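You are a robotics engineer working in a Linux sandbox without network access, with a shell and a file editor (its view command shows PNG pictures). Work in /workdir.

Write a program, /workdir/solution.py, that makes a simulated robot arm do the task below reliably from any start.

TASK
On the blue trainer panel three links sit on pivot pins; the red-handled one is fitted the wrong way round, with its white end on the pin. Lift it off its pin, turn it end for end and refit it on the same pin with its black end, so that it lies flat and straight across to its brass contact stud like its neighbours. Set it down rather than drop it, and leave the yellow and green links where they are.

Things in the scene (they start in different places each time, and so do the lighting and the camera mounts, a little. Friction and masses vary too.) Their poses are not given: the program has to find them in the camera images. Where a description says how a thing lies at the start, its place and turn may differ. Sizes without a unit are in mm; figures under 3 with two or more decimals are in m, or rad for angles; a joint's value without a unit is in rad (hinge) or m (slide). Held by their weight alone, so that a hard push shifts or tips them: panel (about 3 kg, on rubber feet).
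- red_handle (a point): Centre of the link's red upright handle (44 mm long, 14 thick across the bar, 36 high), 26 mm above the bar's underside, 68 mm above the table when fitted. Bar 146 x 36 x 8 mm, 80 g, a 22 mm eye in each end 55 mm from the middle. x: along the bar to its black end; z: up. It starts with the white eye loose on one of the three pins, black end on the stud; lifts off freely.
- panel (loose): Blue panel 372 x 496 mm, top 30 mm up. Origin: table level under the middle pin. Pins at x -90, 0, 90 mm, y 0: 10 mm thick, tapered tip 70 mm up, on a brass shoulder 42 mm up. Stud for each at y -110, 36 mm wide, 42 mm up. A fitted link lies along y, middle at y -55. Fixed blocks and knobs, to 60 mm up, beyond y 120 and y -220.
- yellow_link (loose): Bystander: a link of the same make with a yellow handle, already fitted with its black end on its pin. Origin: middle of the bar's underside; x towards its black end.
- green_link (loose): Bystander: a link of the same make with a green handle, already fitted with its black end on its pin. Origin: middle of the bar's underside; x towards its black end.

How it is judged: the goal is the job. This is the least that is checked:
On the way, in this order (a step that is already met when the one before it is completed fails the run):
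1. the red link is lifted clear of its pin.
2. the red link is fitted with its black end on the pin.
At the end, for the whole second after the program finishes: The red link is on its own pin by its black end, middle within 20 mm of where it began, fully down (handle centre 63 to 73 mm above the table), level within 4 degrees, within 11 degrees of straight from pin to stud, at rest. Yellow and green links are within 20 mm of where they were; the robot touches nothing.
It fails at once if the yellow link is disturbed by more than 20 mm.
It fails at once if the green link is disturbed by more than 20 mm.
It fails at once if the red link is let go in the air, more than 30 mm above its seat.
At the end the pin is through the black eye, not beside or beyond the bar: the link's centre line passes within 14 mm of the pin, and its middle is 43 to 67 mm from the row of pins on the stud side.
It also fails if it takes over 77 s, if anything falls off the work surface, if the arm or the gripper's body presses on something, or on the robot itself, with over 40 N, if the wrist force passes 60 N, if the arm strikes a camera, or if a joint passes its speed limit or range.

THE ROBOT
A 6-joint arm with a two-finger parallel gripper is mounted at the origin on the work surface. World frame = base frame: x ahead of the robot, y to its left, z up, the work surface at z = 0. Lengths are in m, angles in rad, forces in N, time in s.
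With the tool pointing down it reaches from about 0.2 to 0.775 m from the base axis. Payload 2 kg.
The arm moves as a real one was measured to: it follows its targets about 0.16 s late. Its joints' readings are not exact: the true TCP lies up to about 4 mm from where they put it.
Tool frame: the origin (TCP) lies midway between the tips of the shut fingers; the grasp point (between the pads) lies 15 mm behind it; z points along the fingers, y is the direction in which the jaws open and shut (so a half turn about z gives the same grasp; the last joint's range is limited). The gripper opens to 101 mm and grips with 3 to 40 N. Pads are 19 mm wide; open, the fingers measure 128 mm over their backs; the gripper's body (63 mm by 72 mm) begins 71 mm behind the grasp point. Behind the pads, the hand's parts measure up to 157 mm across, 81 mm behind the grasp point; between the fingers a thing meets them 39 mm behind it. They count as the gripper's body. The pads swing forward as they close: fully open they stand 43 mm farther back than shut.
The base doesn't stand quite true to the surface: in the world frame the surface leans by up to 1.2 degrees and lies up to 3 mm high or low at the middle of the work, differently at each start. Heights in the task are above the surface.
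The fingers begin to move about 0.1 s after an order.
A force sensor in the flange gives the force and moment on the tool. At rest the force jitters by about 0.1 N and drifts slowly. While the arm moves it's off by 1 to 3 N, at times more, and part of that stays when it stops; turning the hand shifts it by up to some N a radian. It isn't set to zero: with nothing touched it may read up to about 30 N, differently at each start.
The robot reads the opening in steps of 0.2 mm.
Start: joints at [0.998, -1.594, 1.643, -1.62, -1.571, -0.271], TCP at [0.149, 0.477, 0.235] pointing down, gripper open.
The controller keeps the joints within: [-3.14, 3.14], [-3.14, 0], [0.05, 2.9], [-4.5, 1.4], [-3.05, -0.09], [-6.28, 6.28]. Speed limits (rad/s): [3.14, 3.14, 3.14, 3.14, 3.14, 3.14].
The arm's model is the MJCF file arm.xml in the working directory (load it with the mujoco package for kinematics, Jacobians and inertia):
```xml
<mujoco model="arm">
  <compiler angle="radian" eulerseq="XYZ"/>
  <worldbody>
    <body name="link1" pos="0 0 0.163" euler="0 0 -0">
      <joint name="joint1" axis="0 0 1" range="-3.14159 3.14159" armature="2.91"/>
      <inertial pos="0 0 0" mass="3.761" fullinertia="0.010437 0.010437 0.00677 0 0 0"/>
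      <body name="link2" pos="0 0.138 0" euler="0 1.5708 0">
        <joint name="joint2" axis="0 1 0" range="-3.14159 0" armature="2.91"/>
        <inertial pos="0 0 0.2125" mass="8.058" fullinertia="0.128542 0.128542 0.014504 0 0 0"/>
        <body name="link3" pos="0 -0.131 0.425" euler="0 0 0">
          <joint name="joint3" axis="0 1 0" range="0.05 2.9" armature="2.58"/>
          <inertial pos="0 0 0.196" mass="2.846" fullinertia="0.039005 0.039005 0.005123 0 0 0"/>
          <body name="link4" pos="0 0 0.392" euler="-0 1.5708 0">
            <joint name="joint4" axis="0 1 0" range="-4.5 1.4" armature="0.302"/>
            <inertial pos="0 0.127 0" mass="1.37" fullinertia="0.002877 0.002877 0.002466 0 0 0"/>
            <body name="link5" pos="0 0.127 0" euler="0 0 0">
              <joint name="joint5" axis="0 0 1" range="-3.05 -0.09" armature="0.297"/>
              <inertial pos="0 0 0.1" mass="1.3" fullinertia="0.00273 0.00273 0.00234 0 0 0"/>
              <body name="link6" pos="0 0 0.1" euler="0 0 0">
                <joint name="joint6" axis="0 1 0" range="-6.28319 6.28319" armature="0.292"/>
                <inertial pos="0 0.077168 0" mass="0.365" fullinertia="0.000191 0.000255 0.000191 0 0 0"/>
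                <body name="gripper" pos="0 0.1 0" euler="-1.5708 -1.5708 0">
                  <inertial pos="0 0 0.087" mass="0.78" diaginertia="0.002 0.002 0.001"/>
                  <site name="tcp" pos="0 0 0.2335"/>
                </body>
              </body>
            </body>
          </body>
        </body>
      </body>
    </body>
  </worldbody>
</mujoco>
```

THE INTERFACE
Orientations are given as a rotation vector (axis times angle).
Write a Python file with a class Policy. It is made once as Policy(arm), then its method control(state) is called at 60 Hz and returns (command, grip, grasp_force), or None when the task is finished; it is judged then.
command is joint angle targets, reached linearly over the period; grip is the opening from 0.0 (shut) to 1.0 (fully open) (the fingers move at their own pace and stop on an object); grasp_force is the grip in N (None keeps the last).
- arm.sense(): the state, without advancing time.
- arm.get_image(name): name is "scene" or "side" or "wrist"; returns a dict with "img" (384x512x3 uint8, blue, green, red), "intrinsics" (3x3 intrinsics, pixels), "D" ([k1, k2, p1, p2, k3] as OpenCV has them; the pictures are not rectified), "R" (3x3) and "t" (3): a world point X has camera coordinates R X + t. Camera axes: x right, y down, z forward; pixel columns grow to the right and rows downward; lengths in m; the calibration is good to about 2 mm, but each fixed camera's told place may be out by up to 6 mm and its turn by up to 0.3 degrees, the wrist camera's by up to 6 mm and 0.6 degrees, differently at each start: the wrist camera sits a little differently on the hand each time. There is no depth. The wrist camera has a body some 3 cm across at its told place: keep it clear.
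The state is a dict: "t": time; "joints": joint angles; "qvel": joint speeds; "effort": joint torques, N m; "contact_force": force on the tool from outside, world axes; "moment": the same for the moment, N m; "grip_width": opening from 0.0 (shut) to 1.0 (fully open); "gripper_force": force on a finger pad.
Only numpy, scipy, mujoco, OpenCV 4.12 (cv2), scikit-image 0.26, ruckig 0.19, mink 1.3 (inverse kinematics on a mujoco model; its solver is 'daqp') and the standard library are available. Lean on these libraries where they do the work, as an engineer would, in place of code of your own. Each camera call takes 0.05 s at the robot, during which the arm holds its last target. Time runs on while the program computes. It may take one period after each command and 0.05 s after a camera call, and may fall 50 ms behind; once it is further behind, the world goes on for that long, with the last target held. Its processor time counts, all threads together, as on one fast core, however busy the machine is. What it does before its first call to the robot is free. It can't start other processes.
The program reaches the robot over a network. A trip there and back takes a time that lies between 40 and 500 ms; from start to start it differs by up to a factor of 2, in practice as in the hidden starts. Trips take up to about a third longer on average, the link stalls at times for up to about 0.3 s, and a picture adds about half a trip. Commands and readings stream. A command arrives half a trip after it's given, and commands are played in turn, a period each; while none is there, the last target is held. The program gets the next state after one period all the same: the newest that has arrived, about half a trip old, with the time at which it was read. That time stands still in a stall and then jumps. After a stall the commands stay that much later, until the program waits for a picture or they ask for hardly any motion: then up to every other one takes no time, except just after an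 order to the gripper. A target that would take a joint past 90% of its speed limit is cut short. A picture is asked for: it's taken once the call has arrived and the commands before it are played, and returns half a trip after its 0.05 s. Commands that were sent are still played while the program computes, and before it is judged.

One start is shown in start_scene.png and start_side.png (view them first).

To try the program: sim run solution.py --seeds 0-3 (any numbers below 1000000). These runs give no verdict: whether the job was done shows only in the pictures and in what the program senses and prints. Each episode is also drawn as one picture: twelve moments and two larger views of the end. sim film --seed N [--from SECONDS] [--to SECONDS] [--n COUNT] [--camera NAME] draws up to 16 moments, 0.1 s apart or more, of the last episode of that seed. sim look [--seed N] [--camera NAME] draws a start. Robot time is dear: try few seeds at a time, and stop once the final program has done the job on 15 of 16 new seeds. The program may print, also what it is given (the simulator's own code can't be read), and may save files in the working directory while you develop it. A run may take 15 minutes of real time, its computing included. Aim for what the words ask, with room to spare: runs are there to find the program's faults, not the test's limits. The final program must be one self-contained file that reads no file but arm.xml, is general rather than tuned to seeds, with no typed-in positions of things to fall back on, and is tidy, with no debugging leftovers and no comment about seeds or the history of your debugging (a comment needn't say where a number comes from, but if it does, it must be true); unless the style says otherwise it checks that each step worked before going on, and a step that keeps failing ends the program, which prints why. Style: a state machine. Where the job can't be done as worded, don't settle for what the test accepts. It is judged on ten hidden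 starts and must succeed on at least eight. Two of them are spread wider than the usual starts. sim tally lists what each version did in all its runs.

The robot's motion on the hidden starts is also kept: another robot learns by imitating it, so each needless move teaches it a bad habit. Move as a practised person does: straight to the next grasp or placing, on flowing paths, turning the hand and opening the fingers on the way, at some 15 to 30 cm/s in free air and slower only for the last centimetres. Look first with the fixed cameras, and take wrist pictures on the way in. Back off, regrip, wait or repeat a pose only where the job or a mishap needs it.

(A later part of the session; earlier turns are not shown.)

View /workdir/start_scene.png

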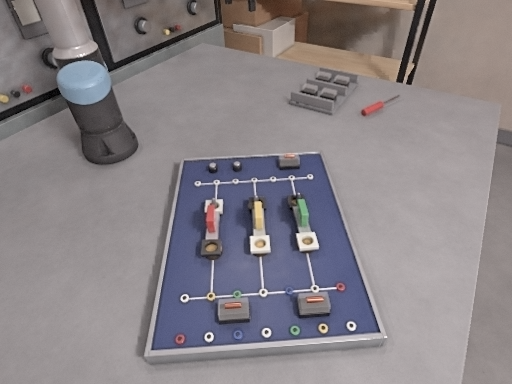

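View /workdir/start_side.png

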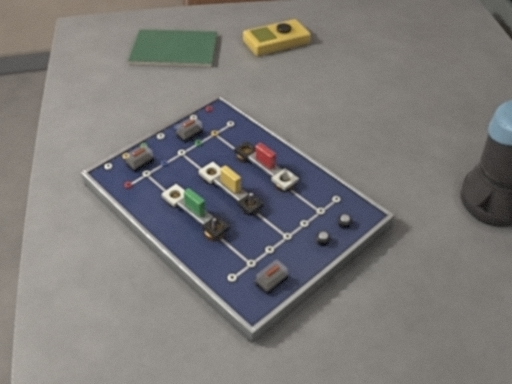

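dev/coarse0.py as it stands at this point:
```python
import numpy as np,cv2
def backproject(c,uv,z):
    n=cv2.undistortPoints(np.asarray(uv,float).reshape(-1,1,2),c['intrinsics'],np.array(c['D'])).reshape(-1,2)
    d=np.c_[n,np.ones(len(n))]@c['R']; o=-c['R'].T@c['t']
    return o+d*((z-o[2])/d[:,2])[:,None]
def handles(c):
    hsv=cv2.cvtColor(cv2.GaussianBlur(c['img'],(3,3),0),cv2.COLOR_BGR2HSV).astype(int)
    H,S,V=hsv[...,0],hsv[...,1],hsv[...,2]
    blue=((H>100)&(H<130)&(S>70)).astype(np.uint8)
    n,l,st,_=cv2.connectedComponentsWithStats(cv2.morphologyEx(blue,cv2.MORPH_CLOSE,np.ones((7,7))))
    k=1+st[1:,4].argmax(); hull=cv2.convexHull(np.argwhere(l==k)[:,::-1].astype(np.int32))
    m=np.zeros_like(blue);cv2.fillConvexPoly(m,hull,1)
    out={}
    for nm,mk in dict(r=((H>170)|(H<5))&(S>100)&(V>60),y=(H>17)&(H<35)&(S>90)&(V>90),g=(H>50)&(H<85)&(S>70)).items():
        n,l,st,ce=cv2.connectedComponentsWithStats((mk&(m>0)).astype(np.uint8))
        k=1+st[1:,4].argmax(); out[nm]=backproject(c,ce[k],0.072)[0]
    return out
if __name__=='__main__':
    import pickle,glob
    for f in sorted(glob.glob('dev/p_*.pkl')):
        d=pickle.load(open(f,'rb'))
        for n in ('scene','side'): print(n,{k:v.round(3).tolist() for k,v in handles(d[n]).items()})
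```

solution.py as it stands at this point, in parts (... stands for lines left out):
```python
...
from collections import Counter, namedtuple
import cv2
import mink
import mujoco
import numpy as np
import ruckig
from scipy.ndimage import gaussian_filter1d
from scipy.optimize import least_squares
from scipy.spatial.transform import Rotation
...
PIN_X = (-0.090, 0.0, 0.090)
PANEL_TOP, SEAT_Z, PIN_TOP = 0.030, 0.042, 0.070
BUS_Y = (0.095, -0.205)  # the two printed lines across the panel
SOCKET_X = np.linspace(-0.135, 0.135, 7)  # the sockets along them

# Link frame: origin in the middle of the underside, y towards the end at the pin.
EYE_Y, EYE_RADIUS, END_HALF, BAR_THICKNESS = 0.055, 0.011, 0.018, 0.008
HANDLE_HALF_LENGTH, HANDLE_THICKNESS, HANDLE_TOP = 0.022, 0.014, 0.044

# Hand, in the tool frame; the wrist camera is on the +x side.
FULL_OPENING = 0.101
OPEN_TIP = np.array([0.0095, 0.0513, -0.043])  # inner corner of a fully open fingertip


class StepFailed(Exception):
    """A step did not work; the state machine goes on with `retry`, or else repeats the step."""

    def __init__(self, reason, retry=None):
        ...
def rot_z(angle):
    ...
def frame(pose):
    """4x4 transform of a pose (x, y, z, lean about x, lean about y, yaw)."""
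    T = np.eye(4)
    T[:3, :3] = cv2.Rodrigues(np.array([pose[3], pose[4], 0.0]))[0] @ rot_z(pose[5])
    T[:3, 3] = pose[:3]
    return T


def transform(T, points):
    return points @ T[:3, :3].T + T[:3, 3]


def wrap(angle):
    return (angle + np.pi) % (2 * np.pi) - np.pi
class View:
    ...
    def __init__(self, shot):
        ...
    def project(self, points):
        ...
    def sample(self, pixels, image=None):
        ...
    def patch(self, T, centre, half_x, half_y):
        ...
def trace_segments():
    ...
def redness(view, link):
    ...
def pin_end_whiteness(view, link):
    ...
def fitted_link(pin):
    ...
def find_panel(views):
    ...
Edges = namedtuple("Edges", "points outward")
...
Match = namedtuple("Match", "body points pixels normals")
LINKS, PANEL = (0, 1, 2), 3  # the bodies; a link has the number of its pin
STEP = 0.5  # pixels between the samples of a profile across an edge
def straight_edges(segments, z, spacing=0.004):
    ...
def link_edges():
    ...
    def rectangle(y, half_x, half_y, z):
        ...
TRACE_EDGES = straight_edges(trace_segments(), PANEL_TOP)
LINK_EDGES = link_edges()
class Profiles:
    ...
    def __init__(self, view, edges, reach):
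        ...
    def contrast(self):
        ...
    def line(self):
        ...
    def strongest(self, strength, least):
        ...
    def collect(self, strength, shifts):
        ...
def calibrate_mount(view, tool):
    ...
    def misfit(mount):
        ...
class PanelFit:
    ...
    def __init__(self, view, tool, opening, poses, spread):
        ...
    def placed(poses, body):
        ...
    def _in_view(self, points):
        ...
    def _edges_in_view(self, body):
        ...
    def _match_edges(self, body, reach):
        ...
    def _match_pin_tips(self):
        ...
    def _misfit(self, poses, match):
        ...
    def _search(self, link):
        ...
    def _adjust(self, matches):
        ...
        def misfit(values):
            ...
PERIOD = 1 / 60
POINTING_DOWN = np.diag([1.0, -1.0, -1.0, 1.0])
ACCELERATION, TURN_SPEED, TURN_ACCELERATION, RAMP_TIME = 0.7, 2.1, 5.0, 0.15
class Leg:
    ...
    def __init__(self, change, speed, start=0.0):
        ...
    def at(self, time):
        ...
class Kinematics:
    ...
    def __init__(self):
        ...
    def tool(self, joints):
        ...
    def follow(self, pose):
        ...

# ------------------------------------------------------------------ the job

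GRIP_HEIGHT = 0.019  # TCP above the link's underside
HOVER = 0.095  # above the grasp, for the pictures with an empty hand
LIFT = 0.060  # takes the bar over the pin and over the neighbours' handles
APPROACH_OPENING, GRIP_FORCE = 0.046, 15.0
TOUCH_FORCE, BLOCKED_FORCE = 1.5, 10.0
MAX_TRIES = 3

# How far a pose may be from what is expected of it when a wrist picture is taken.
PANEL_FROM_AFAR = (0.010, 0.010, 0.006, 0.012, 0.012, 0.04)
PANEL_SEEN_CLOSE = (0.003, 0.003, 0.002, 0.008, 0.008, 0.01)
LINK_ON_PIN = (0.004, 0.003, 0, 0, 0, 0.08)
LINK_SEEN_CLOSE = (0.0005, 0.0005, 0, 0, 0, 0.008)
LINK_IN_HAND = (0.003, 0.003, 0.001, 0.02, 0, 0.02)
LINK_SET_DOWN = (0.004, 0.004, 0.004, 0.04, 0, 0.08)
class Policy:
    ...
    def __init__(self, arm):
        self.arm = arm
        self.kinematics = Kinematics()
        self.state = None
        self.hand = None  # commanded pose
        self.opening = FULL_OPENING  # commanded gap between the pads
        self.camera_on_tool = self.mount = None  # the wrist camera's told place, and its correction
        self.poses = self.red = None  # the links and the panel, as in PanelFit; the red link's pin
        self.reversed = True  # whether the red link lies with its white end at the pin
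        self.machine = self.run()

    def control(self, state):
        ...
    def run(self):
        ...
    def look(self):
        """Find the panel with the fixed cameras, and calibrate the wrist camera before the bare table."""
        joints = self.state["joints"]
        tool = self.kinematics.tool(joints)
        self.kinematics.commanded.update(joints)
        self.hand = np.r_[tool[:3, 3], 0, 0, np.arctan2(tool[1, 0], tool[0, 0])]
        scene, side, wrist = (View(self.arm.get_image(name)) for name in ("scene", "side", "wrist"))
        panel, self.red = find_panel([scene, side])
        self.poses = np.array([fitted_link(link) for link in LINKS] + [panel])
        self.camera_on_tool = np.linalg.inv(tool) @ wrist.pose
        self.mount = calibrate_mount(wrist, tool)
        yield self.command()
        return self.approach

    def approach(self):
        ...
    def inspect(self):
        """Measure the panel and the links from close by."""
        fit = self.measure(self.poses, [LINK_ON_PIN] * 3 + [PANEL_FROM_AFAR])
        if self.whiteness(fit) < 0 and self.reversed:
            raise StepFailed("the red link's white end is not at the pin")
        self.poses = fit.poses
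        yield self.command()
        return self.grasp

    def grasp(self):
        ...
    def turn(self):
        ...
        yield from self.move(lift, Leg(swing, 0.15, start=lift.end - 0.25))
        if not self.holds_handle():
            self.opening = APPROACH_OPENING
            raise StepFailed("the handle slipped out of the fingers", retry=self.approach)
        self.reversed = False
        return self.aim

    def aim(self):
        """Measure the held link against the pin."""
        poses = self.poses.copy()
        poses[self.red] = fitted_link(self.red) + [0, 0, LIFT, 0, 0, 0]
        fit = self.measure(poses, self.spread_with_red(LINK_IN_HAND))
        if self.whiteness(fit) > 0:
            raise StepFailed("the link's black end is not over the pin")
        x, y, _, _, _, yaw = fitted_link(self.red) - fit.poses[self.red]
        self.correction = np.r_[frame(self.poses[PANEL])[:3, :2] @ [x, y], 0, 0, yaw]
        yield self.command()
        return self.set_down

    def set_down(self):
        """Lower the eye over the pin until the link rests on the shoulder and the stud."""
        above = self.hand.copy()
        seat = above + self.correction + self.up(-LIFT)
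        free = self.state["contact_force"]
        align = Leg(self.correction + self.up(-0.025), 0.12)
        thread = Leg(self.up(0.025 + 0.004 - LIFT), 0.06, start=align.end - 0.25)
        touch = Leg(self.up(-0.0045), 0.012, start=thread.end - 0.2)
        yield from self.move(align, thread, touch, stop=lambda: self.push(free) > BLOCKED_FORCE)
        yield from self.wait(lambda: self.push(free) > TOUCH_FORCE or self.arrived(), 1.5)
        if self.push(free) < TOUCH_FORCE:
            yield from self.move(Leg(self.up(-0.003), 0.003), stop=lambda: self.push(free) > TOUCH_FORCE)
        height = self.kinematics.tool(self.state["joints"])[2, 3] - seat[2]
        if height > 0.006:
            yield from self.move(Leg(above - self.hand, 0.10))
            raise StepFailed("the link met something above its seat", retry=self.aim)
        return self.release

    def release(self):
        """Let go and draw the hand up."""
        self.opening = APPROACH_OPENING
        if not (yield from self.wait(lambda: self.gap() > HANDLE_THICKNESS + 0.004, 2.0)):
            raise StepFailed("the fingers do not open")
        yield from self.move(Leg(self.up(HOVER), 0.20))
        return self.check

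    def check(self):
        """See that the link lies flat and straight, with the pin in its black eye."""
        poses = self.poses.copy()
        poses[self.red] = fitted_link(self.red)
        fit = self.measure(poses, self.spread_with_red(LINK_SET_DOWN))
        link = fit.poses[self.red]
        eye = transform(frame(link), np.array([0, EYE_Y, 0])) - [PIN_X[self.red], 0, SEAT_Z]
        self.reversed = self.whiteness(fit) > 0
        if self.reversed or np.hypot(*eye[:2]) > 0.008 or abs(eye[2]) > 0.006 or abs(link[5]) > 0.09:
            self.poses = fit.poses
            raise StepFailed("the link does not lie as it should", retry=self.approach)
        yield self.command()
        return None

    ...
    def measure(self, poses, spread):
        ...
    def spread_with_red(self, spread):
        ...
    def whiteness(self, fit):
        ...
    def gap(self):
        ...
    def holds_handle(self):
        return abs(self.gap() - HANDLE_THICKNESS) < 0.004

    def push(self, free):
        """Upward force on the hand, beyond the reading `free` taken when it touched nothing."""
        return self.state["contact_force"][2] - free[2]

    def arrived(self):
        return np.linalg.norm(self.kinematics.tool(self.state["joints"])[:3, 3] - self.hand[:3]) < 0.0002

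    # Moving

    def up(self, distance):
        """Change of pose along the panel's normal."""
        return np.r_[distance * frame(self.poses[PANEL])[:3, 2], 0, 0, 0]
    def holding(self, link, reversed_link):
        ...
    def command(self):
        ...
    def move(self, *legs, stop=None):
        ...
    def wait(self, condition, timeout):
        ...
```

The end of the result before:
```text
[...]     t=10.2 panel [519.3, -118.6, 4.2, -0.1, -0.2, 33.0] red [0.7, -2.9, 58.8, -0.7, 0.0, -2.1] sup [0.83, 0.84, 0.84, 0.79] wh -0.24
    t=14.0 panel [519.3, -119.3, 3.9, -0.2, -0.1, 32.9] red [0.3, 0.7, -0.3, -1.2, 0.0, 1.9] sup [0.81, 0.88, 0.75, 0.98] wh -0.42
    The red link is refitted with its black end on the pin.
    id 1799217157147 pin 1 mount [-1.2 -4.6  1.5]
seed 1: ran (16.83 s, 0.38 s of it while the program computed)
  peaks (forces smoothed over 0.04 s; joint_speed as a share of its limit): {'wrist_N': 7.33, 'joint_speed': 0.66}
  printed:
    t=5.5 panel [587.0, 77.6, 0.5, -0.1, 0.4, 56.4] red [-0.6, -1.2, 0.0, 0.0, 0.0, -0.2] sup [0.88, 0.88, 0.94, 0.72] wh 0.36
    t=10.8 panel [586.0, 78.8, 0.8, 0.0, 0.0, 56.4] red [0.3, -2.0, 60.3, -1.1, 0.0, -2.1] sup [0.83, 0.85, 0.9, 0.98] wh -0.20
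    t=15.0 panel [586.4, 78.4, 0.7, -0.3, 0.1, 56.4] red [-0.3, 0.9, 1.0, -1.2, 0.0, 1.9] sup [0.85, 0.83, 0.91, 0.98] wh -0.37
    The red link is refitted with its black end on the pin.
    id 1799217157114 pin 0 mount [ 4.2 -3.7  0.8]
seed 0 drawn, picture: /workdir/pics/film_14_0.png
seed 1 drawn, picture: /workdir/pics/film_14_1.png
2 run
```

```bash
cd /workdir; cat > dev/show.py <<'E'
import sys;sys.path.insert(0,'.')
from solution import *
import pickle,glob
def draw(r,d,s=2,refit=True):
    v=View(d['shots'][r['shot']][1]);v.pose=r['cam']
    f=PanelFit(v,r['tool'],r['gap'],r['poses'],r['spread'])
    print(((f.poses[r['red']]-fitted_link(r['red']))*np.array([1e3]*3+[57.3]*3)).round(1),np.round(f.support,2))
    im=cv2.resize(v.image,None,fx=s,fy=s,interpolation=cv2.INTER_CUBIC)
    dot=lambda p,c:cv2.circle(im,tuple(np.round(((p+.5)*s-.5)*16).astype(int)),14,c,-1,cv2.LINE_AA,4)
    for b in range(4):
        for p in v.project(f._edges_in_view(b)[1].points): dot(p,(0,255,0) if b<3 else (0,0,255))
    for p in v.project(transform(frame(f.poses[3]),np.array([[x,0,.07] for x in PIN_X]))): dot(p,(255,0,255))
    return im[:620,200:824]
if __name__=='__main__':
    rows=[]
    for i in sys.argv[1:]:
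        d=pickle.load(open(glob.glob('dev/r_*%s.pkl'%i)[0],'rb')); rows.append(np.hstack([draw(r,d) for r in d['fits'][:3]]))
    cv2.imwrite('/tmp/m.png',np.vstack(rows))
E
python dev/show.py 7147 7114
cat > dev/trace.py <<'E'
import sys;sys.path.insert(0,'.')
from solution import *
import pickle,glob
np.set_printoptions(precision=1,suppress=True,linewidth=200)
d=pickle.load(open(glob.glob('dev/r_*%s.pkl'%sys.argv[1])[0],'rb'));fk=Kinematics().tool
for i,(st,h,o,n,q) in enumerate(d['log']):
    if i%int(sys.argv[2])==0 and n in sys.argv[3:]: print('%.2f'%st['t'],n,'cmd',h[:3]*1e3,'meas',fk(st['joints'])[:3,3]*1e3,'F',st['contact_force'],'M',st['moment']*100,'gap %.1f gf %.1f'%(st['grip_width']*101,st['gripper_force']))
E
python dev/trace.py 7147 5 grasp turn set_down release
```

View /tmp/m.png

View /workdir/pics/film_14_0.png

```text
[0.2 0.9 0.  0.  0.  1.1] [0.98 0.86 0.83 0.73]
[ 0.7 -2.9 58.8 -0.7  0.  -2.1] [0.83 0.84 0.84 0.79]
[ 0.3  0.7 -0.3 -1.2  0.   1.9] [0.81 0.88 0.75 0.98]
[-0.6 -1.2  0.   0.   0.  -0.2] [0.88 0.88 0.94 0.72]
[ 0.3 -2.  60.3 -1.1  0.  -2.1] [0.83 0.85 0.9  0.98]
[-0.3  0.9  1.  -1.2  0.   1.9] [0.85 0.83 0.91 0.98]
5.32 grasp cmd [ 548. -164.  156.] meas [ 548. -164.  156.] F [ 6.  -9.9 -8.3] M [-36.9 -13.8 -11.2] gap 46.0 gf 0.0
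5.40 grasp cmd [ 548.1 -164.   154.8] meas [ 548. -164.  156.] F [ 6.  -9.5 -8.6] M [-37.5 -13.6 -10. ] gap 46.0 gf 0.0
5.48 grasp cmd [ 548.3 -164.1  149.9] meas [ 548. -164.  156.] F [ 6.2 -9.6 -8.3] M [-37.9 -13.5 -10.1] gap 46.0 gf 0.0
5.57 grasp cmd [ 548.7 -164.2  140.2] meas [ 548. -164.  156.] F [ 6.1 -9.9 -8.3] M [-37.5 -13.6 -10.4] gap 46.0 gf 0.0
5.65 grasp cmd [ 549.2 -164.4  126.9] meas [ 548. -164.  156.] F [ 6.  -9.6 -8.1] M [-37.3 -13.9 -10.9] gap 46.0 gf 0.0
5.73 grasp cmd [ 549.8 -164.6  112.5] meas [ 548. -164.  156.] F [ 6.3 -9.8 -7.7] M [-37.2 -13.4 -10.1] gap 46.0 gf 0.0
5.82 grasp cmd [ 550.3 -164.8   99.9] meas [ 548.1 -164.   155.5] F [ 6.5 -9.5 -7.9] M [-37.  -13.3 -10.3] gap 46.0 gf 0.0
5.90 grasp cmd [ 550.7 -164.9   91. ] meas [ 548.2 -164.1  153. ] F [  6.3 -10.2  -7.3] M [-37.5 -13.4 -10.8] gap 46.0 gf 0.0
5.98 grasp cmd [ 550.9 -164.9   84.7] meas [ 548.6 -164.2  147. ] F [ 6.5 -9.4 -7.1] M [-36.  -14.1 -10.7] gap 46.0 gf 0.0
6.07 grasp cmd [ 551.  -164.9   78.8] meas [ 549.1 -164.4  137. ] F [ 6.6 -9.2 -7.3] M [-36.6 -14.2 -11. ] gap 46.0 gf 0.0
6.15 grasp cmd [ 551.  -164.8   73. ] meas [ 549.6 -164.6  124.4] F [ 6.6 -9.6 -7.7] M [-37.5 -14.7 -10.8] gap 46.0 gf 0.0
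6.23 grasp cmd [ 551.1 -164.8   67.7] meas [ 550.  -164.7  111.3] F [  5.9 -10.1  -8.4] M [-39.1 -13.6 -10.8] gap 46.0 gf 0.0
6.32 grasp cmd [ 551.1 -164.8   65.1] meas [ 550.3 -164.8  100.1] F [  6.1 -10.1  -8.3] M [-38.1 -12.9 -10.7] gap 46.0 gf 0.0
6.40 grasp cmd [ 551.1 -164.8   64.8] meas [ 550.6 -164.9   91.6] F [ 6.4 -9.9 -8.7] M [-38.3 -13.  -11.1] gap 46.0 gf 0.0
6.47 grasp cmd [ 551.1 -164.8   64.8] meas [ 550.8 -164.9   85.2] F [ 6.2 -9.2 -7.8] M [-38.4 -12.9 -11.6] gap 46.0 gf 0.0
6.56 grasp cmd [ 551.1 -164.8   64.8] meas [ 551.  -164.9   79. ] F [  5.9 -10.4  -8.6] M [-38.3 -13.6 -10.9] gap 46.0 gf 0.0
6.65 grasp cmd [ 551.1 -164.8   64.8] meas [ 551.  -164.8   72.6] F [ 6.8 -9.7 -8.7] M [-37.7 -13.6 -11.4] gap 46.0 gf 0.0
6.73 grasp cmd [ 551.1 -164.8   64.8] meas [ 551.  -164.8   68.3] F [ 6.8 -9.7 -8.4] M [-38.5 -12.5 -10.8] gap 46.0 gf 0.0
6.81 grasp cmd [ 551.1 -164.8   64.8] meas [ 551.  -164.7   66.2] F [ 6.5 -9.9 -8.6] M [-38.6 -11.7 -11.3] gap 46.0 gf 0.0
6.90 grasp cmd [ 551.1 -164.8   64.8] meas [ 551.1 -164.8   65.2] F [ 6.1 -9.8 -8. ] M [-38.6 -13.1 -10.4] gap 39.9 gf 0.0
6.98 grasp cmd [ 551.1 -164.8   64.8] meas [ 551.1 -164.8   64.9] F [ 6.3 -9.4 -8.3] M [-37.8 -13.  -11.5] gap 29.2 gf 0.0
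7.07 grasp cmd [ 551.1 -164.8   64.8] meas [ 551.1 -164.8   64.8] F [ 6.4 -9.5 -8.3] M [-38.7 -11.3 -11.2] gap 18.8 gf 0.0
7.15 turn cmd [ 551.1 -164.8   64.9] meas [ 551.2 -164.8   64.9] F [ 6.2 -9.4 -7.3] M [-32.8 -11.7 -11.5] gap 13.5 gf 13.9
7.23 turn cmd [ 551.1 -164.8   66.6] meas [ 551.2 -164.8   64.9] F [ 6.5 -9.2 -6.6] M [-32.1 -10.3 -10.8] gap 13.5 gf 13.9
7.31 turn cmd [ 551.  -164.8   72.5] meas [ 551.2 -164.8   64.9] F [ 6.6 -9.2 -6.7] M [-32.   -9.1 -11.6] gap 13.5 gf 13.9
7.39 turn cmd [ 550.9 -164.9   82.7] meas [ 551.2 -164.8   64.9] F [ 6.4 -9.3 -6.5] M [-32.4  -9.  -11.1] gap 13.5 gf 13.9
7.48 turn cmd [ 550.8 -165.    95. ] meas [ 551.2 -164.8   64.9] F [ 6.6 -9.  -6.6] M [-32.1  -7.7 -11.4] gap 13.5 gf 13.9
7.56 turn cmd [ 550.7 -165.1  107.2] meas [ 551.2 -164.8   64.9] F [ 6.9 -9.6 -7.7] M [-40.4 -20.4 -10.4] gap 13.5 gf 13.8
7.65 turn cmd [ 550.6 -165.2  117.3] meas [ 551.  -164.7   65.5] F [ 6.4 -9.6 -9.5] M [-38.  -12.1 -10.8] gap 13.5 gf 13.6
7.73 turn cmd [ 550.5 -165.2  123. ] meas [ 550.8 -164.7   68.6] F [  6.6  -9.  -10. ] M [-36.8 -12.5 -11.3] gap 13.5 gf 13.6
7.81 turn cmd [ 550.5 -165.2  124.7] meas [ 550.8 -164.8   74.4] F [  7.   -9.5 -10.4] M [-39.5 -13.  -11.9] gap 13.5 gf 13.6
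7.90 turn cmd [ 550.5 -165.3  124.8] meas [ 550.8 -164.9   85.1] F [ 6.5 -8.9 -9.5] M [-38.9 -12.8 -11.6] gap 13.5 gf 13.6
7.98 turn cmd [ 550.5 -165.3  124.8] meas [ 550.8 -165.    96.6] F [ 6.1 -9.9 -9.5] M [-38.8 -12.9 -11.7] gap 13.5 gf 13.6
8.07 turn cmd [ 550.5 -165.3  124.8] meas [ 550.8 -165.2  107.7] F [ 6.3 -9.1 -8.9] M [-39.5 -12.6 -11.4] gap 13.5 gf 13.6
8.15 turn cmd [ 550.6 -165.4  124.8] meas [ 550.8 -165.3  116.4] F [ 6.2 -9.7 -8.7] M [-38.5 -12.3 -11.1] gap 13.5 gf 13.6
8.23 turn cmd [ 550.6 -165.4  124.8] meas [ 550.7 -165.3  121.4] F [ 6.7 -9.6 -8.3] M [-39.7 -13.1 -12. ] gap 13.5 gf 13.6
8.32 turn cmd [ 550.6 -165.5  124.8] meas [ 550.6 -165.3  123.6] F [ 6.9 -9.2 -9. ] M [-38.  -13.6 -11.4] gap 13.5 gf 13.6
8.39 turn cmd [ 550.6 -165.5  124.8] meas [ 550.5 -165.3  124.3] F [ 7.1 -9.1 -8.9] M [-36.9 -14.8 -11.3] gap 13.5 gf 13.6
8.48 turn cmd [ 550.6 -165.6  124.8] meas [ 550.5 -165.3  124.6] F [ 8.  -8.3 -8.9] M [-35.8 -18.9 -12. ] gap 13.5 gf 13.6
8.57 turn cmd [ 550.7 -165.6  124.8] meas [ 550.5 -165.3  124.7] F [ 9.1 -7.2 -9.9] M [-32.8 -20.8 -11.5] gap 13.5 gf 13.6
8.65 turn cmd [ 550.7 -165.7  124.8] meas [ 550.5 -165.4  124.7] F [  9.2  -7.1 -10.1] M [-29.3 -23.6 -10.8] gap 13.5 gf 13.6
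8.73 turn cmd [ 550.7 -165.7  124.8] meas [ 550.5 -165.4  124.7] F [10.5 -4.1 -8.9] M [-25.3 -27.2 -11.9] gap 13.5 gf 13.6
8.82 turn cmd [ 550.7 -165.8  124.8] meas [ 550.6 -165.5  124.7] F [  9.2  -2.4 -10.3] M [-20.  -27.2 -10.1] gap 13.5 gf 13.6
8.90 turn cmd [ 550.7 -165.8  124.8] meas [ 550.6 -165.5  124.7] F [ 9.2 -2.1 -9.7] M [-17.5 -28.1  -9.2] gap 13.5 gf 13.6
8.98 turn cmd [ 550.8 -165.9  124.8] meas [ 550.6 -165.6  124.7] F [ 8.5 -0.4 -8.5] M [-12.  -28.2  -8.5] gap 13.5 gf 13.6
9.06 turn cmd [ 550.8 -165.9  124.8] meas [ 550.6 -165.6  124.7] F [ 7.5  0.9 -9.1] M [ -7.2 -27.2  -8.1] gap 13.5 gf 13.6
9.15 turn cmd [ 550.8 -166.   124.8] meas [ 550.6 -165.7  124.7] F [ 7.8  2.6 -9. ] M [ -2.3 -25.6  -8.2] gap 13.5 gf 13.6
9.23 turn cmd [ 550.8 -166.   124.8] meas [ 550.7 -165.7  124.7] F [ 6.   3.7 -9.7] M [  1.6 -23.3  -7.5] gap 13.5 gf 13.6
9.32 turn cmd [ 550.8 -166.1  124.8] meas [ 550.7 -165.8  124.7] F [ 5.1  4.4 -9.6] M [  6.  -19.9  -6.6] gap 13.5 gf 13.6
9.39 turn cmd [ 550.9 -166.1  124.8] meas [ 550.7 -165.8  124.7] F [ 2.9  4.8 -8.9] M [  7.8 -17.3  -5.9] gap 13.5 gf 13.6
9.48 turn cmd [ 550.9 -166.1  124.8] meas [ 550.7 -165.9  124.7] F [ 2.3  5.1 -8.9] M [ 10.6 -13.6  -5.1] gap 13.5 gf 13.6
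9.57 turn cmd [ 550.9 -166.1  124.8] meas [ 550.7 -165.9  124.7] F [ 1.  5. -9.] M [11.8 -7.5 -5.6] gap 13.5 gf 13.6
9.65 turn cmd [ 550.9 -166.1  124.8] meas [ 550.8 -166.   124.7] F [-0.3  4.1 -8.9] M [11.3 -3.1 -4.3] gap 13.5 gf 13.6
10.38 set_down cmd [ 550.9 -166.1  124.8] meas [ 550.8 -166.1  124.7] F [-4.4  3.4 -9.2] M [10.   7.6 -3.9] gap 13.5 gf 13.6
10.47 set_down cmd [ 550.8 -166.   123.6] meas [ 550.8 -166.1  124.7] F [-4.   3.7 -8.9] M [10.2  9.4 -4.2] gap 13.5 gf 13.6
10.55 set_down cmd [ 550.4 -165.6  119. ] meas [ 550.8 -166.1  124.7] F [-4.   3.6 -9.3] M [10.7  9.  -3.6] gap 13.5 gf 13.6
10.63 set_down cmd [ 549.9 -164.9  111.8] meas [ 550.8 -166.1  124.7] F [-4.2  3.4 -9. ] M [11.1  8.9 -4.3] gap 13.5 gf 13.6
10.72 set_down cmd [ 549.4 -164.3  104.7] meas [ 550.8 -166.1  124.7] F [-4.2  3.5 -9.2] M [10.8  8.5 -4.1] gap 13.5 gf 13.6
10.79 set_down cmd [ 549.1 -163.9   98.5] meas [ 550.8 -166.1  124.7] F [-4.4  3.3 -9.3] M [10.4  8.8 -3.4] gap 13.5 gf 13.6
10.88 set_down cmd [ 549.  -163.8   93. ] meas [ 550.8 -166.1  124.2] F [-4.3  3.5 -8.4] M [10.6  8.7 -4.4] gap 13.5 gf 13.6
10.97 set_down cmd [ 549.1 -163.7   88. ] meas [ 550.7 -165.8  121.8] F [-4.1  3.5 -8.7] M [ 9.2  7.9 -3.9] gap 13.5 gf 13.6
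11.04 set_down cmd [ 549.1 -163.7   83. ] meas [ 550.4 -165.5  117.5] F [-4.2  3.  -8.5] M [ 9.2  8.5 -3.8] gap 13.5 gf 13.6
11.12 set_down cmd [ 549.2 -163.7   78. ] meas [ 549.9 -164.9  111.2] F [-4.8  2.8 -8.9] M [ 9.4 10.3 -3.8] gap 13.5 gf 13.6
11.22 set_down cmd [ 549.2 -163.6   73.1] meas [ 549.4 -164.3  104.1] F [ -5.3   3.7 -10.1] M [10.4 11.7 -4. ] gap 13.5 gf 13.6
11.30 set_down cmd [ 549.3 -163.6   69. ] meas [ 549.1 -164.    98.1] F [-5.   2.8 -8.7] M [10.1 11.1 -3.1] gap 13.5 gf 13.6
11.38 set_down cmd [ 549.3 -163.6   67.2] meas [ 549.1 -163.8   92.6] F [-5.   2.9 -8.9] M [10.3 11.3 -4.1] gap 13.5 gf 13.6
11.47 set_down cmd [ 549.3 -163.6   66.2] meas [ 549.1 -163.7   87.4] F [-4.8  3.  -9.7] M [ 9.2 10.1 -4. ] gap 13.5 gf 13.6
11.55 set_down cmd [ 549.3 -163.6   65.2] meas [ 549.1 -163.7   82.4] F [-4.3  3.5 -8.9] M [10.1  9.9 -3.6] gap 13.5 gf 13.6
11.63 set_down cmd [ 549.3 -163.6   64.3] meas [ 549.2 -163.7   77.4] F [-4.9  2.7 -8.1] M [ 9.4 11.4 -4. ] gap 13.5 gf 13.6
11.71 set_down cmd [ 549.3 -163.6   64.3] meas [ 549.2 -163.6   73.2] F [-4.5  3.  -8.8] M [ 9.8  9.8 -3.7] gap 13.5 gf 13.6
11.80 set_down cmd [ 549.3 -163.6   64.3] meas [ 549.2 -163.6   69.5] F [-4.2  3.3 -9. ] M [10.2  9.9 -4. ] gap 13.5 gf 13.6
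11.88 set_down cmd [ 549.3 -163.6   64.3] meas [ 549.2 -163.5   67.5] F [-4.6  2.9 -9.3] M [10.4  9.  -4.1] gap 13.5 gf 13.6
11.97 set_down cmd [ 549.3 -163.6   64.3] meas [ 549.2 -163.5   66.2] F [-4.3  3.3 -9.2] M [ 9.9  9.3 -3.8] gap 13.5 gf 13.6
12.05 set_down cmd [ 549.3 -163.6   64.3] meas [ 549.2 -163.5   65.1] F [-4.7  3.  -9. ] M [ 8.6 10.3 -4.1] gap 13.5 gf 13.7
12.13 release cmd [ 549.3 -163.6   64.3] meas [ 549.4 -163.6   64.9] F [-5.8  3.9 -2.1] M [41.3 63.  -5.3] gap 13.5 gf 14.6
12.22 release cmd [ 549.3 -163.6   64.3] meas [ 549.5 -163.7   64.9] F [-6.2  4.5 -0.7] M [50.3 75.2 -4. ] gap 13.5 gf 14.8
12.30 release cmd [ 549.3 -163.6   64.3] meas [ 549.6 -163.7   64.9] F [-5.9  4.2 -1.2] M [45.2 65.7 -4.4] gap 13.5 gf 14.7
12.38 release cmd [ 549.3 -163.6   64.3] meas [ 549.5 -163.7   64.8] F [-6.   4.6 -0.3] M [50.2 77.2 -4.2] gap 13.5 gf 14.8
12.46 release cmd [ 549.3 -163.6   64.3] meas [ 549.6 -163.7   64.8] F [-6.3  4.3 -0.5] M [50.1 78.  -4.1] gap 13.5 gf 14.8
12.55 release cmd [ 549.3 -163.6   64.3] meas [ 549.4 -163.6   64.5] F [-4.5  3.2 -8. ] M [10.5 10.5 -3.7] gap 19.6 gf 0.0
12.63 release cmd [ 549.3 -163.6   65.1] meas [ 549.3 -163.6   64.3] F [-4.6  3.4 -7.7] M [10.3 10.1 -3.9] gap 30.3 gf 0.0
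12.72 release cmd [ 549.3 -163.6   69. ] meas [ 549.3 -163.6   64.3] F [-4.6  3.4 -8.4] M [10.4 10.2 -4.7] gap 40.9 gf 0.0
12.80 release cmd [ 549.2 -163.7   77.8] meas [ 549.3 -163.6   64.3] F [-4.5  3.4 -8. ] M [ 9.5  9.  -3.7] gap 46.0 gf 0.0
12.88 release cmd [ 549.  -163.8   91.2] meas [ 549.3 -163.6   64.3] F [-4.4  3.3 -8.1] M [10.3  9.4 -4.6] gap 46.0 gf 0.0
12.97 release cmd [ 548.9 -163.9  107.4] meas [ 549.3 -163.6   64.3] F [-4.5  3.  -8. ] M [10.1  8.9 -3.6] gap 46.0 gf 0.0
13.05 release cmd [ 548.7 -164.   124. ] meas [ 549.3 -163.5   64.6] F [-4.4  3.1 -8.5] M [ 9.8  8.8 -4.3] gap 46.0 gf 0.0
13.13 release cmd [ 548.6 -164.1  139.2] meas [ 549.2 -163.5   66.5] F [-4.7  3.2 -8.5] M [10.5  9.5 -4.3] gap 46.0 gf 0.0
13.21 release cmd [ 548.5 -164.2  150.5] meas [ 549.1 -163.6   71. ] F [-4.3  2.8 -9.1] M [ 8.6  9.3 -3.8] gap 46.0 gf 0.0
13.30 release cmd [ 548.4 -164.3  156.9] meas [ 549.  -163.6   81.2] F [-4.2  2.8 -9.9] M [ 9.1 10.3 -3.4] gap 46.0 gf 0.0
13.38 release cmd [ 548.4 -164.3  159.1] meas [ 549.  -163.8   94.4] F [-4.3  3.2 -9.4] M [ 9.6 10.  -4.6] gap 46.0 gf 0.0
```

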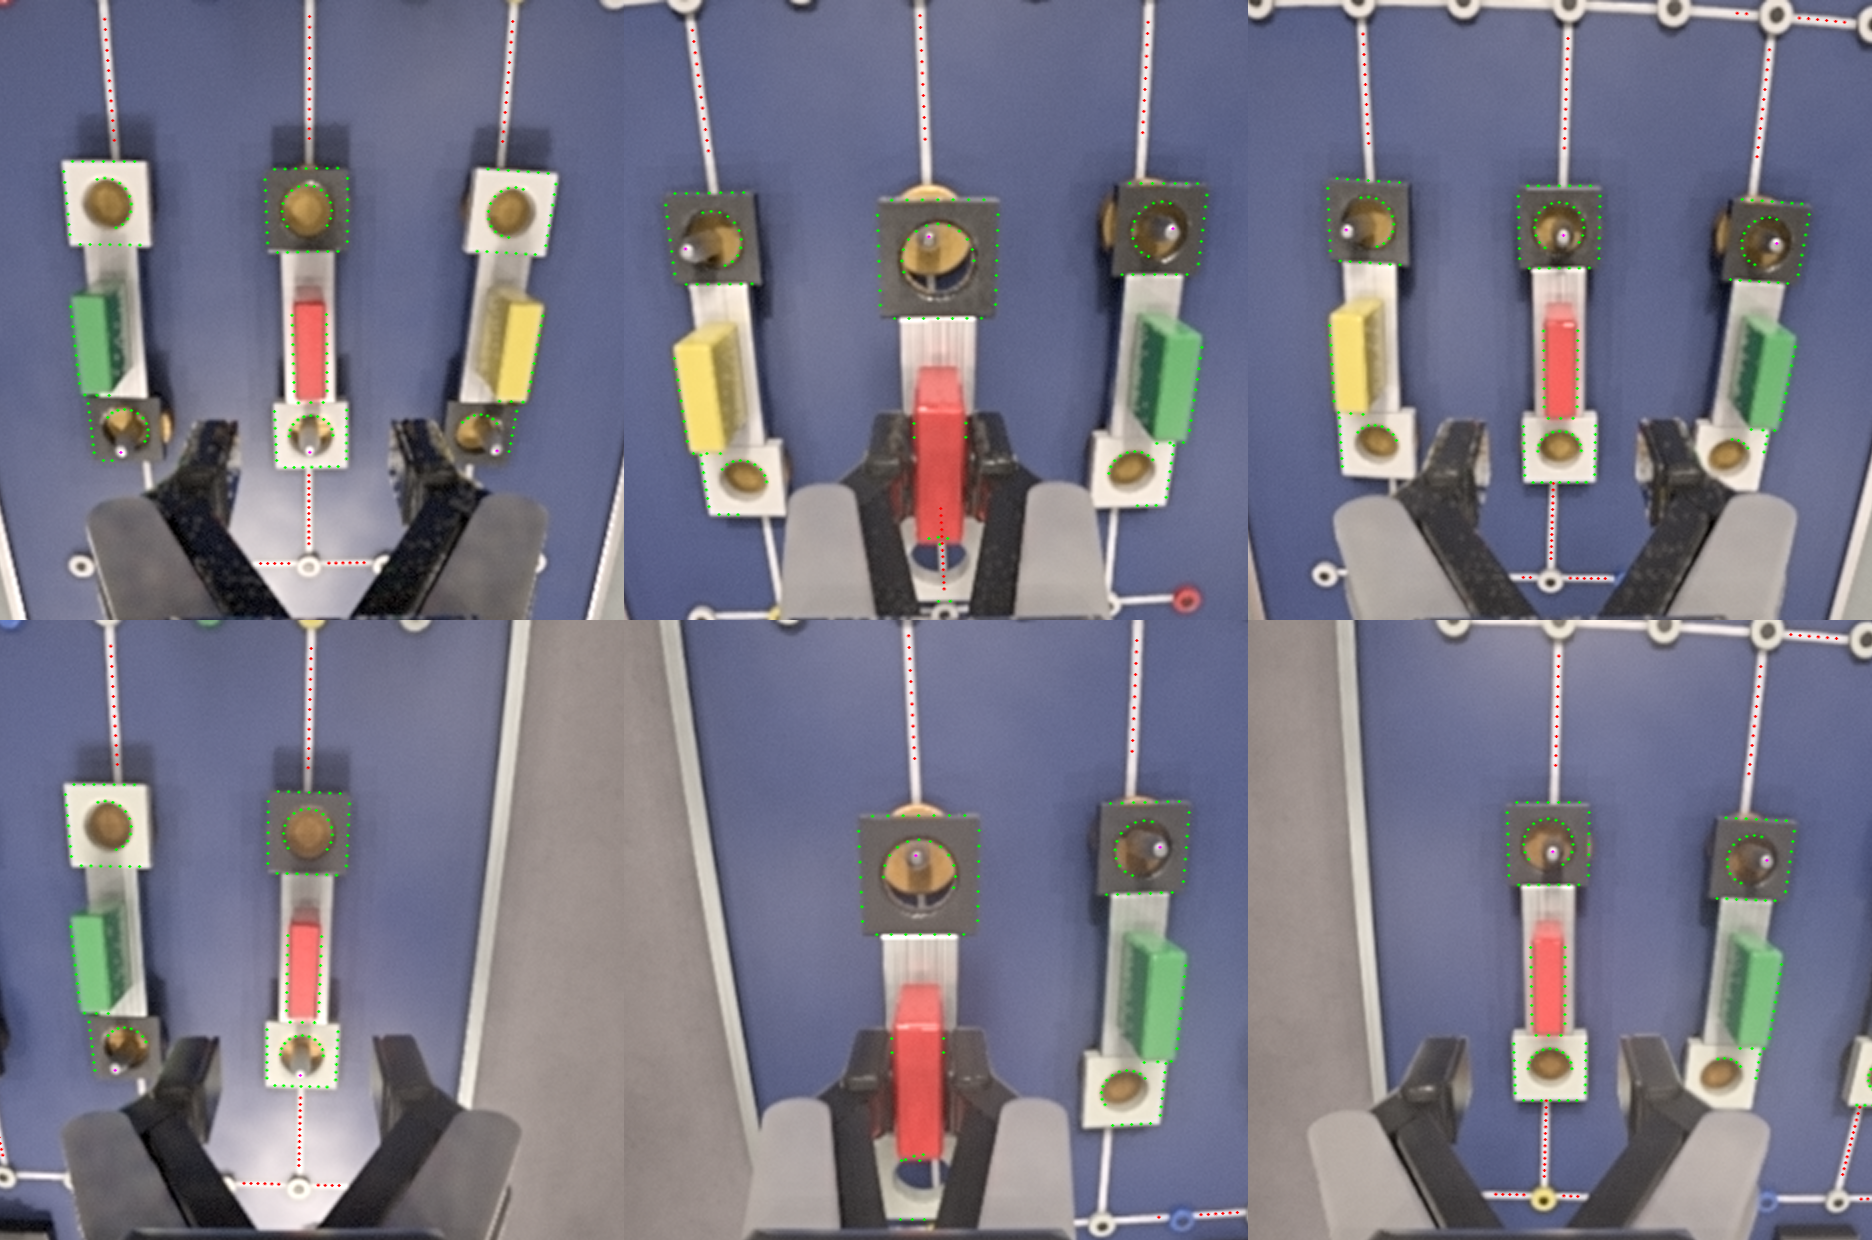

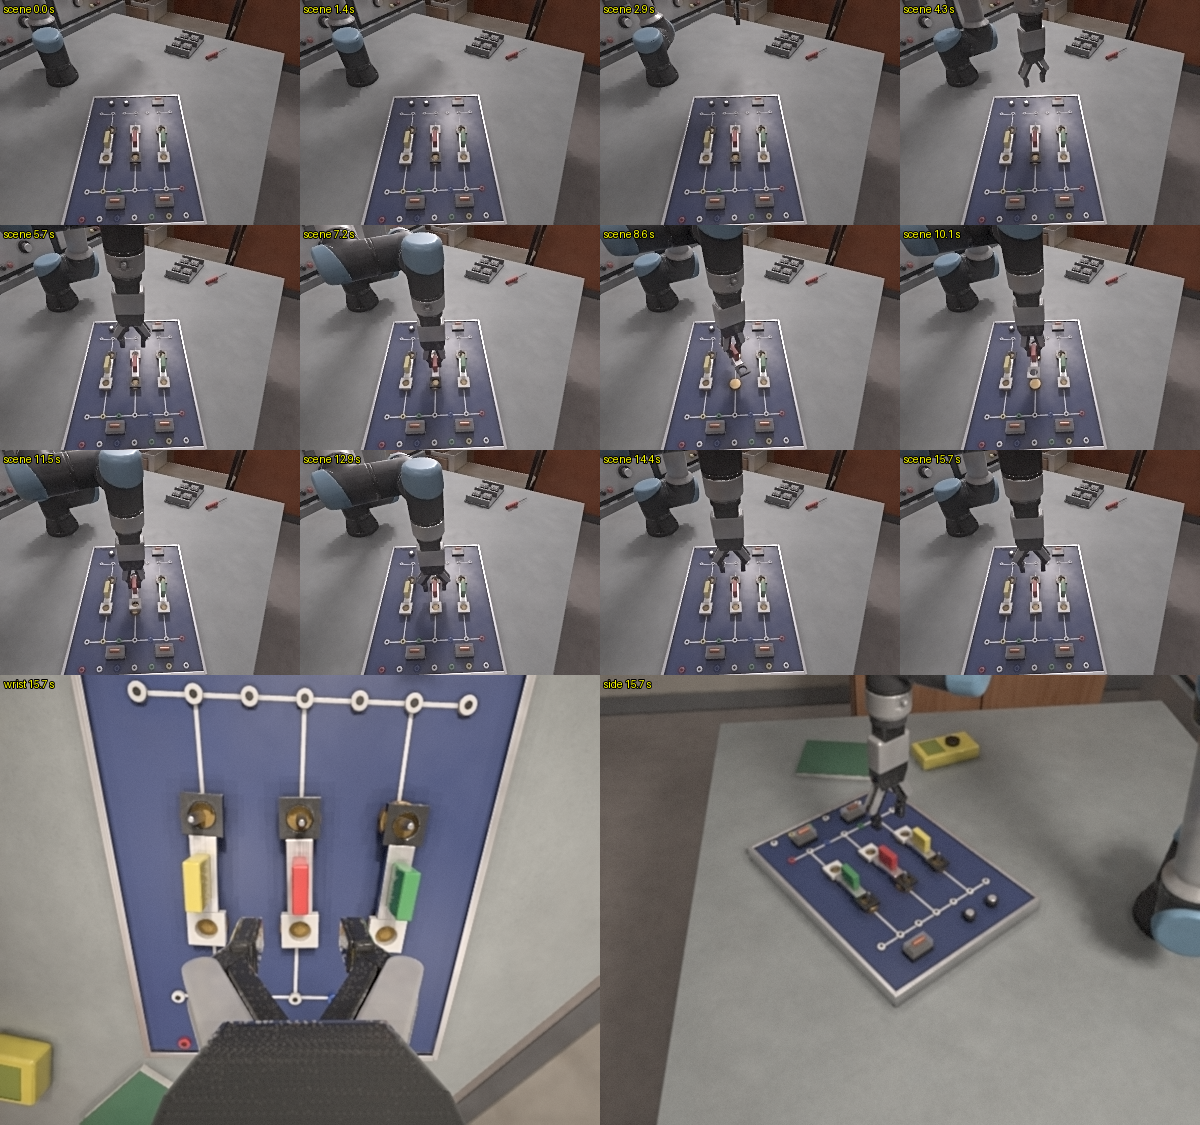

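```bash
cd /workdir; python - <<'E'
s=open('solution.py').read()
def rep(a,b):
    global s
    assert s.count(a)==1,a
    s=s.replace(a,b)
rep("OPEN_TIP = np.array([0.0095, 0.0513, -0.043])  # inner corner of a fully open fingertip","OPEN_TIP = np.array([0.0087, 0.0513, -0.043])  # inner corner of a fully open fingertip's outline")
rep('''def transform(T, points):''','''def heading(T):
    return np.arctan2(T[1, 0], T[0, 0])


def transform(T, points):''')
rep("np.arctan2(tool[1, 0], tool[0, 0])]","heading(tool)]")
a=s.index("    def aim(self):");b=s.index("    def release(self):")
s=s[:a]+'''    def aim(self):
        """Measure the held link against the pin, and work out where the hand must go to seat it."""
        poses = self.poses.copy()
        poses[self.red] = fitted_link(self.red) + [0, 0, LIFT, 0, 0, 0]
        fit = self.measure(poses, self.spread_with_red(LINK_IN_HAND))
        x, y, _, _, _, yaw = fitted_link(self.red) - fit.poses[self.red]

        # The arm trails its targets, so the error counts from where the hand was in the picture.
        self.seat = self.hand + self.up(-LIFT)
        self.seat[:2] += fit.tool[:2, 3] - self.hand[:2] + frame(self.poses[PANEL])[:2, :2] @ [x, y]
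        self.seat[5] += wrap(heading(fit.tool) - self.hand[5]) + yaw
        yield self.command()
        return self.set_down

    def set_down(self):
        """Lower the eye over the pin until the link is felt to rest on the shoulder and the stud."""
        above, free = self.hand.copy(), self.state["contact_force"]

        def blocked():
            return self.position()[2] > self.seat[2] + 0.003 and self.push(free) > BLOCKED_FORCE

        def seated():
            return self.position()[2] < self.seat[2] + 0.003 and self.push(free) > TOUCH_FORCE

        align = Leg(self.seat + self.up(0.035) - above, 0.12)
        thread = Leg(self.up(-0.031), 0.06, start=align.end - 0.25)
        touch = Leg(self.up(-0.0043), 0.012, start=thread.end - 0.2)
        yield from self.move(align, thread, touch, stop=blocked)
        yield from self.wait(lambda: blocked() or seated() or self.arrived(), 1.5)
        if not (blocked() or seated()):
            yield from self.move(Leg(self.up(-0.003), 0.0015), stop=seated)
        if seated():
            return self.release
        yield from self.move(Leg(above - self.hand, 0.10))
        raise StepFailed("the link did not come to rest on its seat", retry=self.aim)

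'''+s[b:]
rep('''    def arrived(self):
        return np.linalg.norm(self.kinematics.tool(self.state["joints"])[:3, 3] - self.hand[:3]) < 0.0002
''','''    def position(self):
        return self.kinematics.tool(self.state["joints"])[:3, 3]

    def arrived(self):
        return np.linalg.norm(self.position() - self.hand[:3]) < 0.0001
''')
rep("TOUCH_FORCE, BLOCKED_FORCE = 1.5, 10.0","TOUCH_FORCE, BLOCKED_FORCE = 1.5, 7.0\nCLEAR_WHITENESS = 0.15  # less than this, either way, may be glare")
rep("if self.whiteness(fit) < 0 and self.reversed:","if self.reversed and self.whiteness(fit) < -CLEAR_WHITENESS:")
rep("self.reversed = self.whiteness(fit) > 0","self.reversed = self.whiteness(fit) > CLEAR_WHITENESS")
rep("        self.machine = self.run()","        self.seat = None  # the hand's pose that puts the held link on its seat\n        self.machine = self.run()")
open('solution.py','w').write(s)
E
cat > dev/t3.py <<'E'
import sys;sys.path.insert(0,'.')
from solution import *
import pickle,glob
np.set_printoptions(precision=1,suppress=True,linewidth=200)
fk=Kinematics().tool; rng=np.random.default_rng(0)
ds=[pickle.load(open(f,'rb')) for f in sorted(glob.glob('dev/p_*.pkl'))]
errs=[];ims=[]
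for d in ds:
    T=fk(d['state']['joints']);M0=calibrate_mount(View(d['wrist']),T);im=d['wrist']['img'].astype(float)
    g=im.mean(2);bg=np.median(g[200:220,330:400]);al=np.clip((bg*.9-g)/(bg*.9-55),0,1)[...,None]
    # lay the panel, as the side camera saw it, on the table behind the right finger
    sv=View(d['side']);p,_=find_panel([View(d['scene']),sv]);w=View(d['wrist'])
    uv=np.mgrid[0:384,0:512][::-1].reshape(2,-1).T.astype(float);n=cv2.undistortPoints(uv[:,None],w.K,w.D)[:,0]
    r=np.c_[n,np.ones(len(n))]@w.pose[:3,:3].T;P=w.pose[:3,3]+r*((.03-w.pose[2,3])/r[:,2])[:,None]
    for k in range(25):
        q=np.array([rng.uniform(.40,.53),rng.uniform(.2,.33),0,0,0,rng.uniform(.2,1.2)])
        B=sv.sample(sv.project(transform(frame(p)@np.linalg.inv(frame(q)),P)).reshape(384,512,2))
        c=dict(d['wrist'],img=np.clip(im+(1-al)*(B-bg),0,255).astype(np.uint8))
        try: e=(calibrate_mount(View(c),T)-M0)[:3,3]*1e3
        except StepFailed: e=np.full(3,99.)
        errs.append(np.abs(e).max())
        if errs[-1]>2: ims.append(c['img'][190:330,300:460]);print(e)
errs=np.array(errs);print(len(errs),(errs>1).sum(),(errs>2).sum(),(errs>50).sum())
ims=(ims+[np.zeros((140,160,3),np.uint8)]*18)[:18]
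cv2.imwrite('/tmp/m.png',cv2.resize(np.vstack([np.hstack(ims[i:i+6]) for i in (0,6,12)]),None,fx=2,fy=2))
E
python dev/t3.py
```

View /tmp/m.png

```text
[99. 99. 99.]
[99. 99. 99.]
[99. 99. 99.]
[ -2.9  -0.9 -11. ]
[99. 99. 99.]
[99. 99. 99.]
[99. 99. 99.]
[99. 99. 99.]
[99. 99. 99.]
[99. 99. 99.]
[99. 99. 99.]
[99. 99. 99.]
[99. 99. 99.]
[-2.3 -2.6 -6.7]
[99. 99. 99.]
[99. 99. 99.]
[99. 99. 99.]
[-1.6  0.3 -4.8]
[99. 99. 99.]
[-1.7 -2.4 -5.5]
[-2.4 -2.6 -7.1]
[99. 99. 99.]
[99. 99. 99.]
[-1.8 -2.3 -5.2]
[-2.  -2.4 -5.9]
[99. 99. 99.]
[99. 99. 99.]
[99. 99. 99.]
[99. 99. 99.]
[99. 99. 99.]
[99. 99. 99.]
[99. 99. 99.]
[99. 99. 99.]
[-3.1 -0.9 -9.2]
[99. 99. 99.]
[99. 99. 99.]
[99. 99. 99.]
[99. 99. 99.]
[99. 99. 99.]
[99. 99. 99.]
[ 1.8 -1.  -5.4]
[99. 99. 99.]
[99. 99. 99.]
[99. 99. 99.]
[99. 99. 99.]
[99. 99. 99.]
[99. 99. 99.]
[99. 99. 99.]
[99. 99. 99.]
[99. 99. 99.]
[ 0.6 -0.4 -3.4]
[-2.4 -0.5 -7.3]
[ 1.5 -0.8 -3.8]
[99. 99. 99.]
[99. 99. 99.]
[99. 99. 99.]
[ -3.4  -1.  -10.4]
[ 0.2  0.2 -2.1]
[99. 99. 99.]
[99. 99. 99.]
[ 2.7 -0.4  8.2]
[99. 99. 99.]
[99. 99. 99.]
[99. 99. 99.]
[99. 99. 99.]
[99. 99. 99.]
[99. 99. 99.]
[99. 99. 99.]
[ 2.7 -0.4  8.2]
[99. 99. 99.]
[ 2.7 -0.4  8.2]
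[99. 99. 99.]
[99. 99. 99.]
[99. 99. 99.]
[ 2.7 -0.4  8.2]
[ 2.8 -0.4  7.9]
[ 2.7 -0.4  8.2]
[99. 99. 99.]
[99. 99. 99.]
[99. 99. 99.]
[99. 99. 99.]
[99. 99. 99.]
[99. 99. 99.]
[99. 99. 99.]
[99. 99. 99.]
[99. 99. 99.]
[99. 99. 99.]
[99. 99. 99.]
[99. 99. 99.]
[99. 99. 99.]
[99. 99. 99.]
[99. 99. 99.]
[99. 99. 99.]
[99. 99. 99.]
[99. 99. 99.]
[99. 99. 99.]
[99. 99. 99.]
[99. 99. 99.]
[99. 99. 99.]
[99. 99. 99.]
[99. 99. 99.]
[99. 99. 99.]
[99. 99. 99.]
[99. 99. 99.]
200 136 104 84
```

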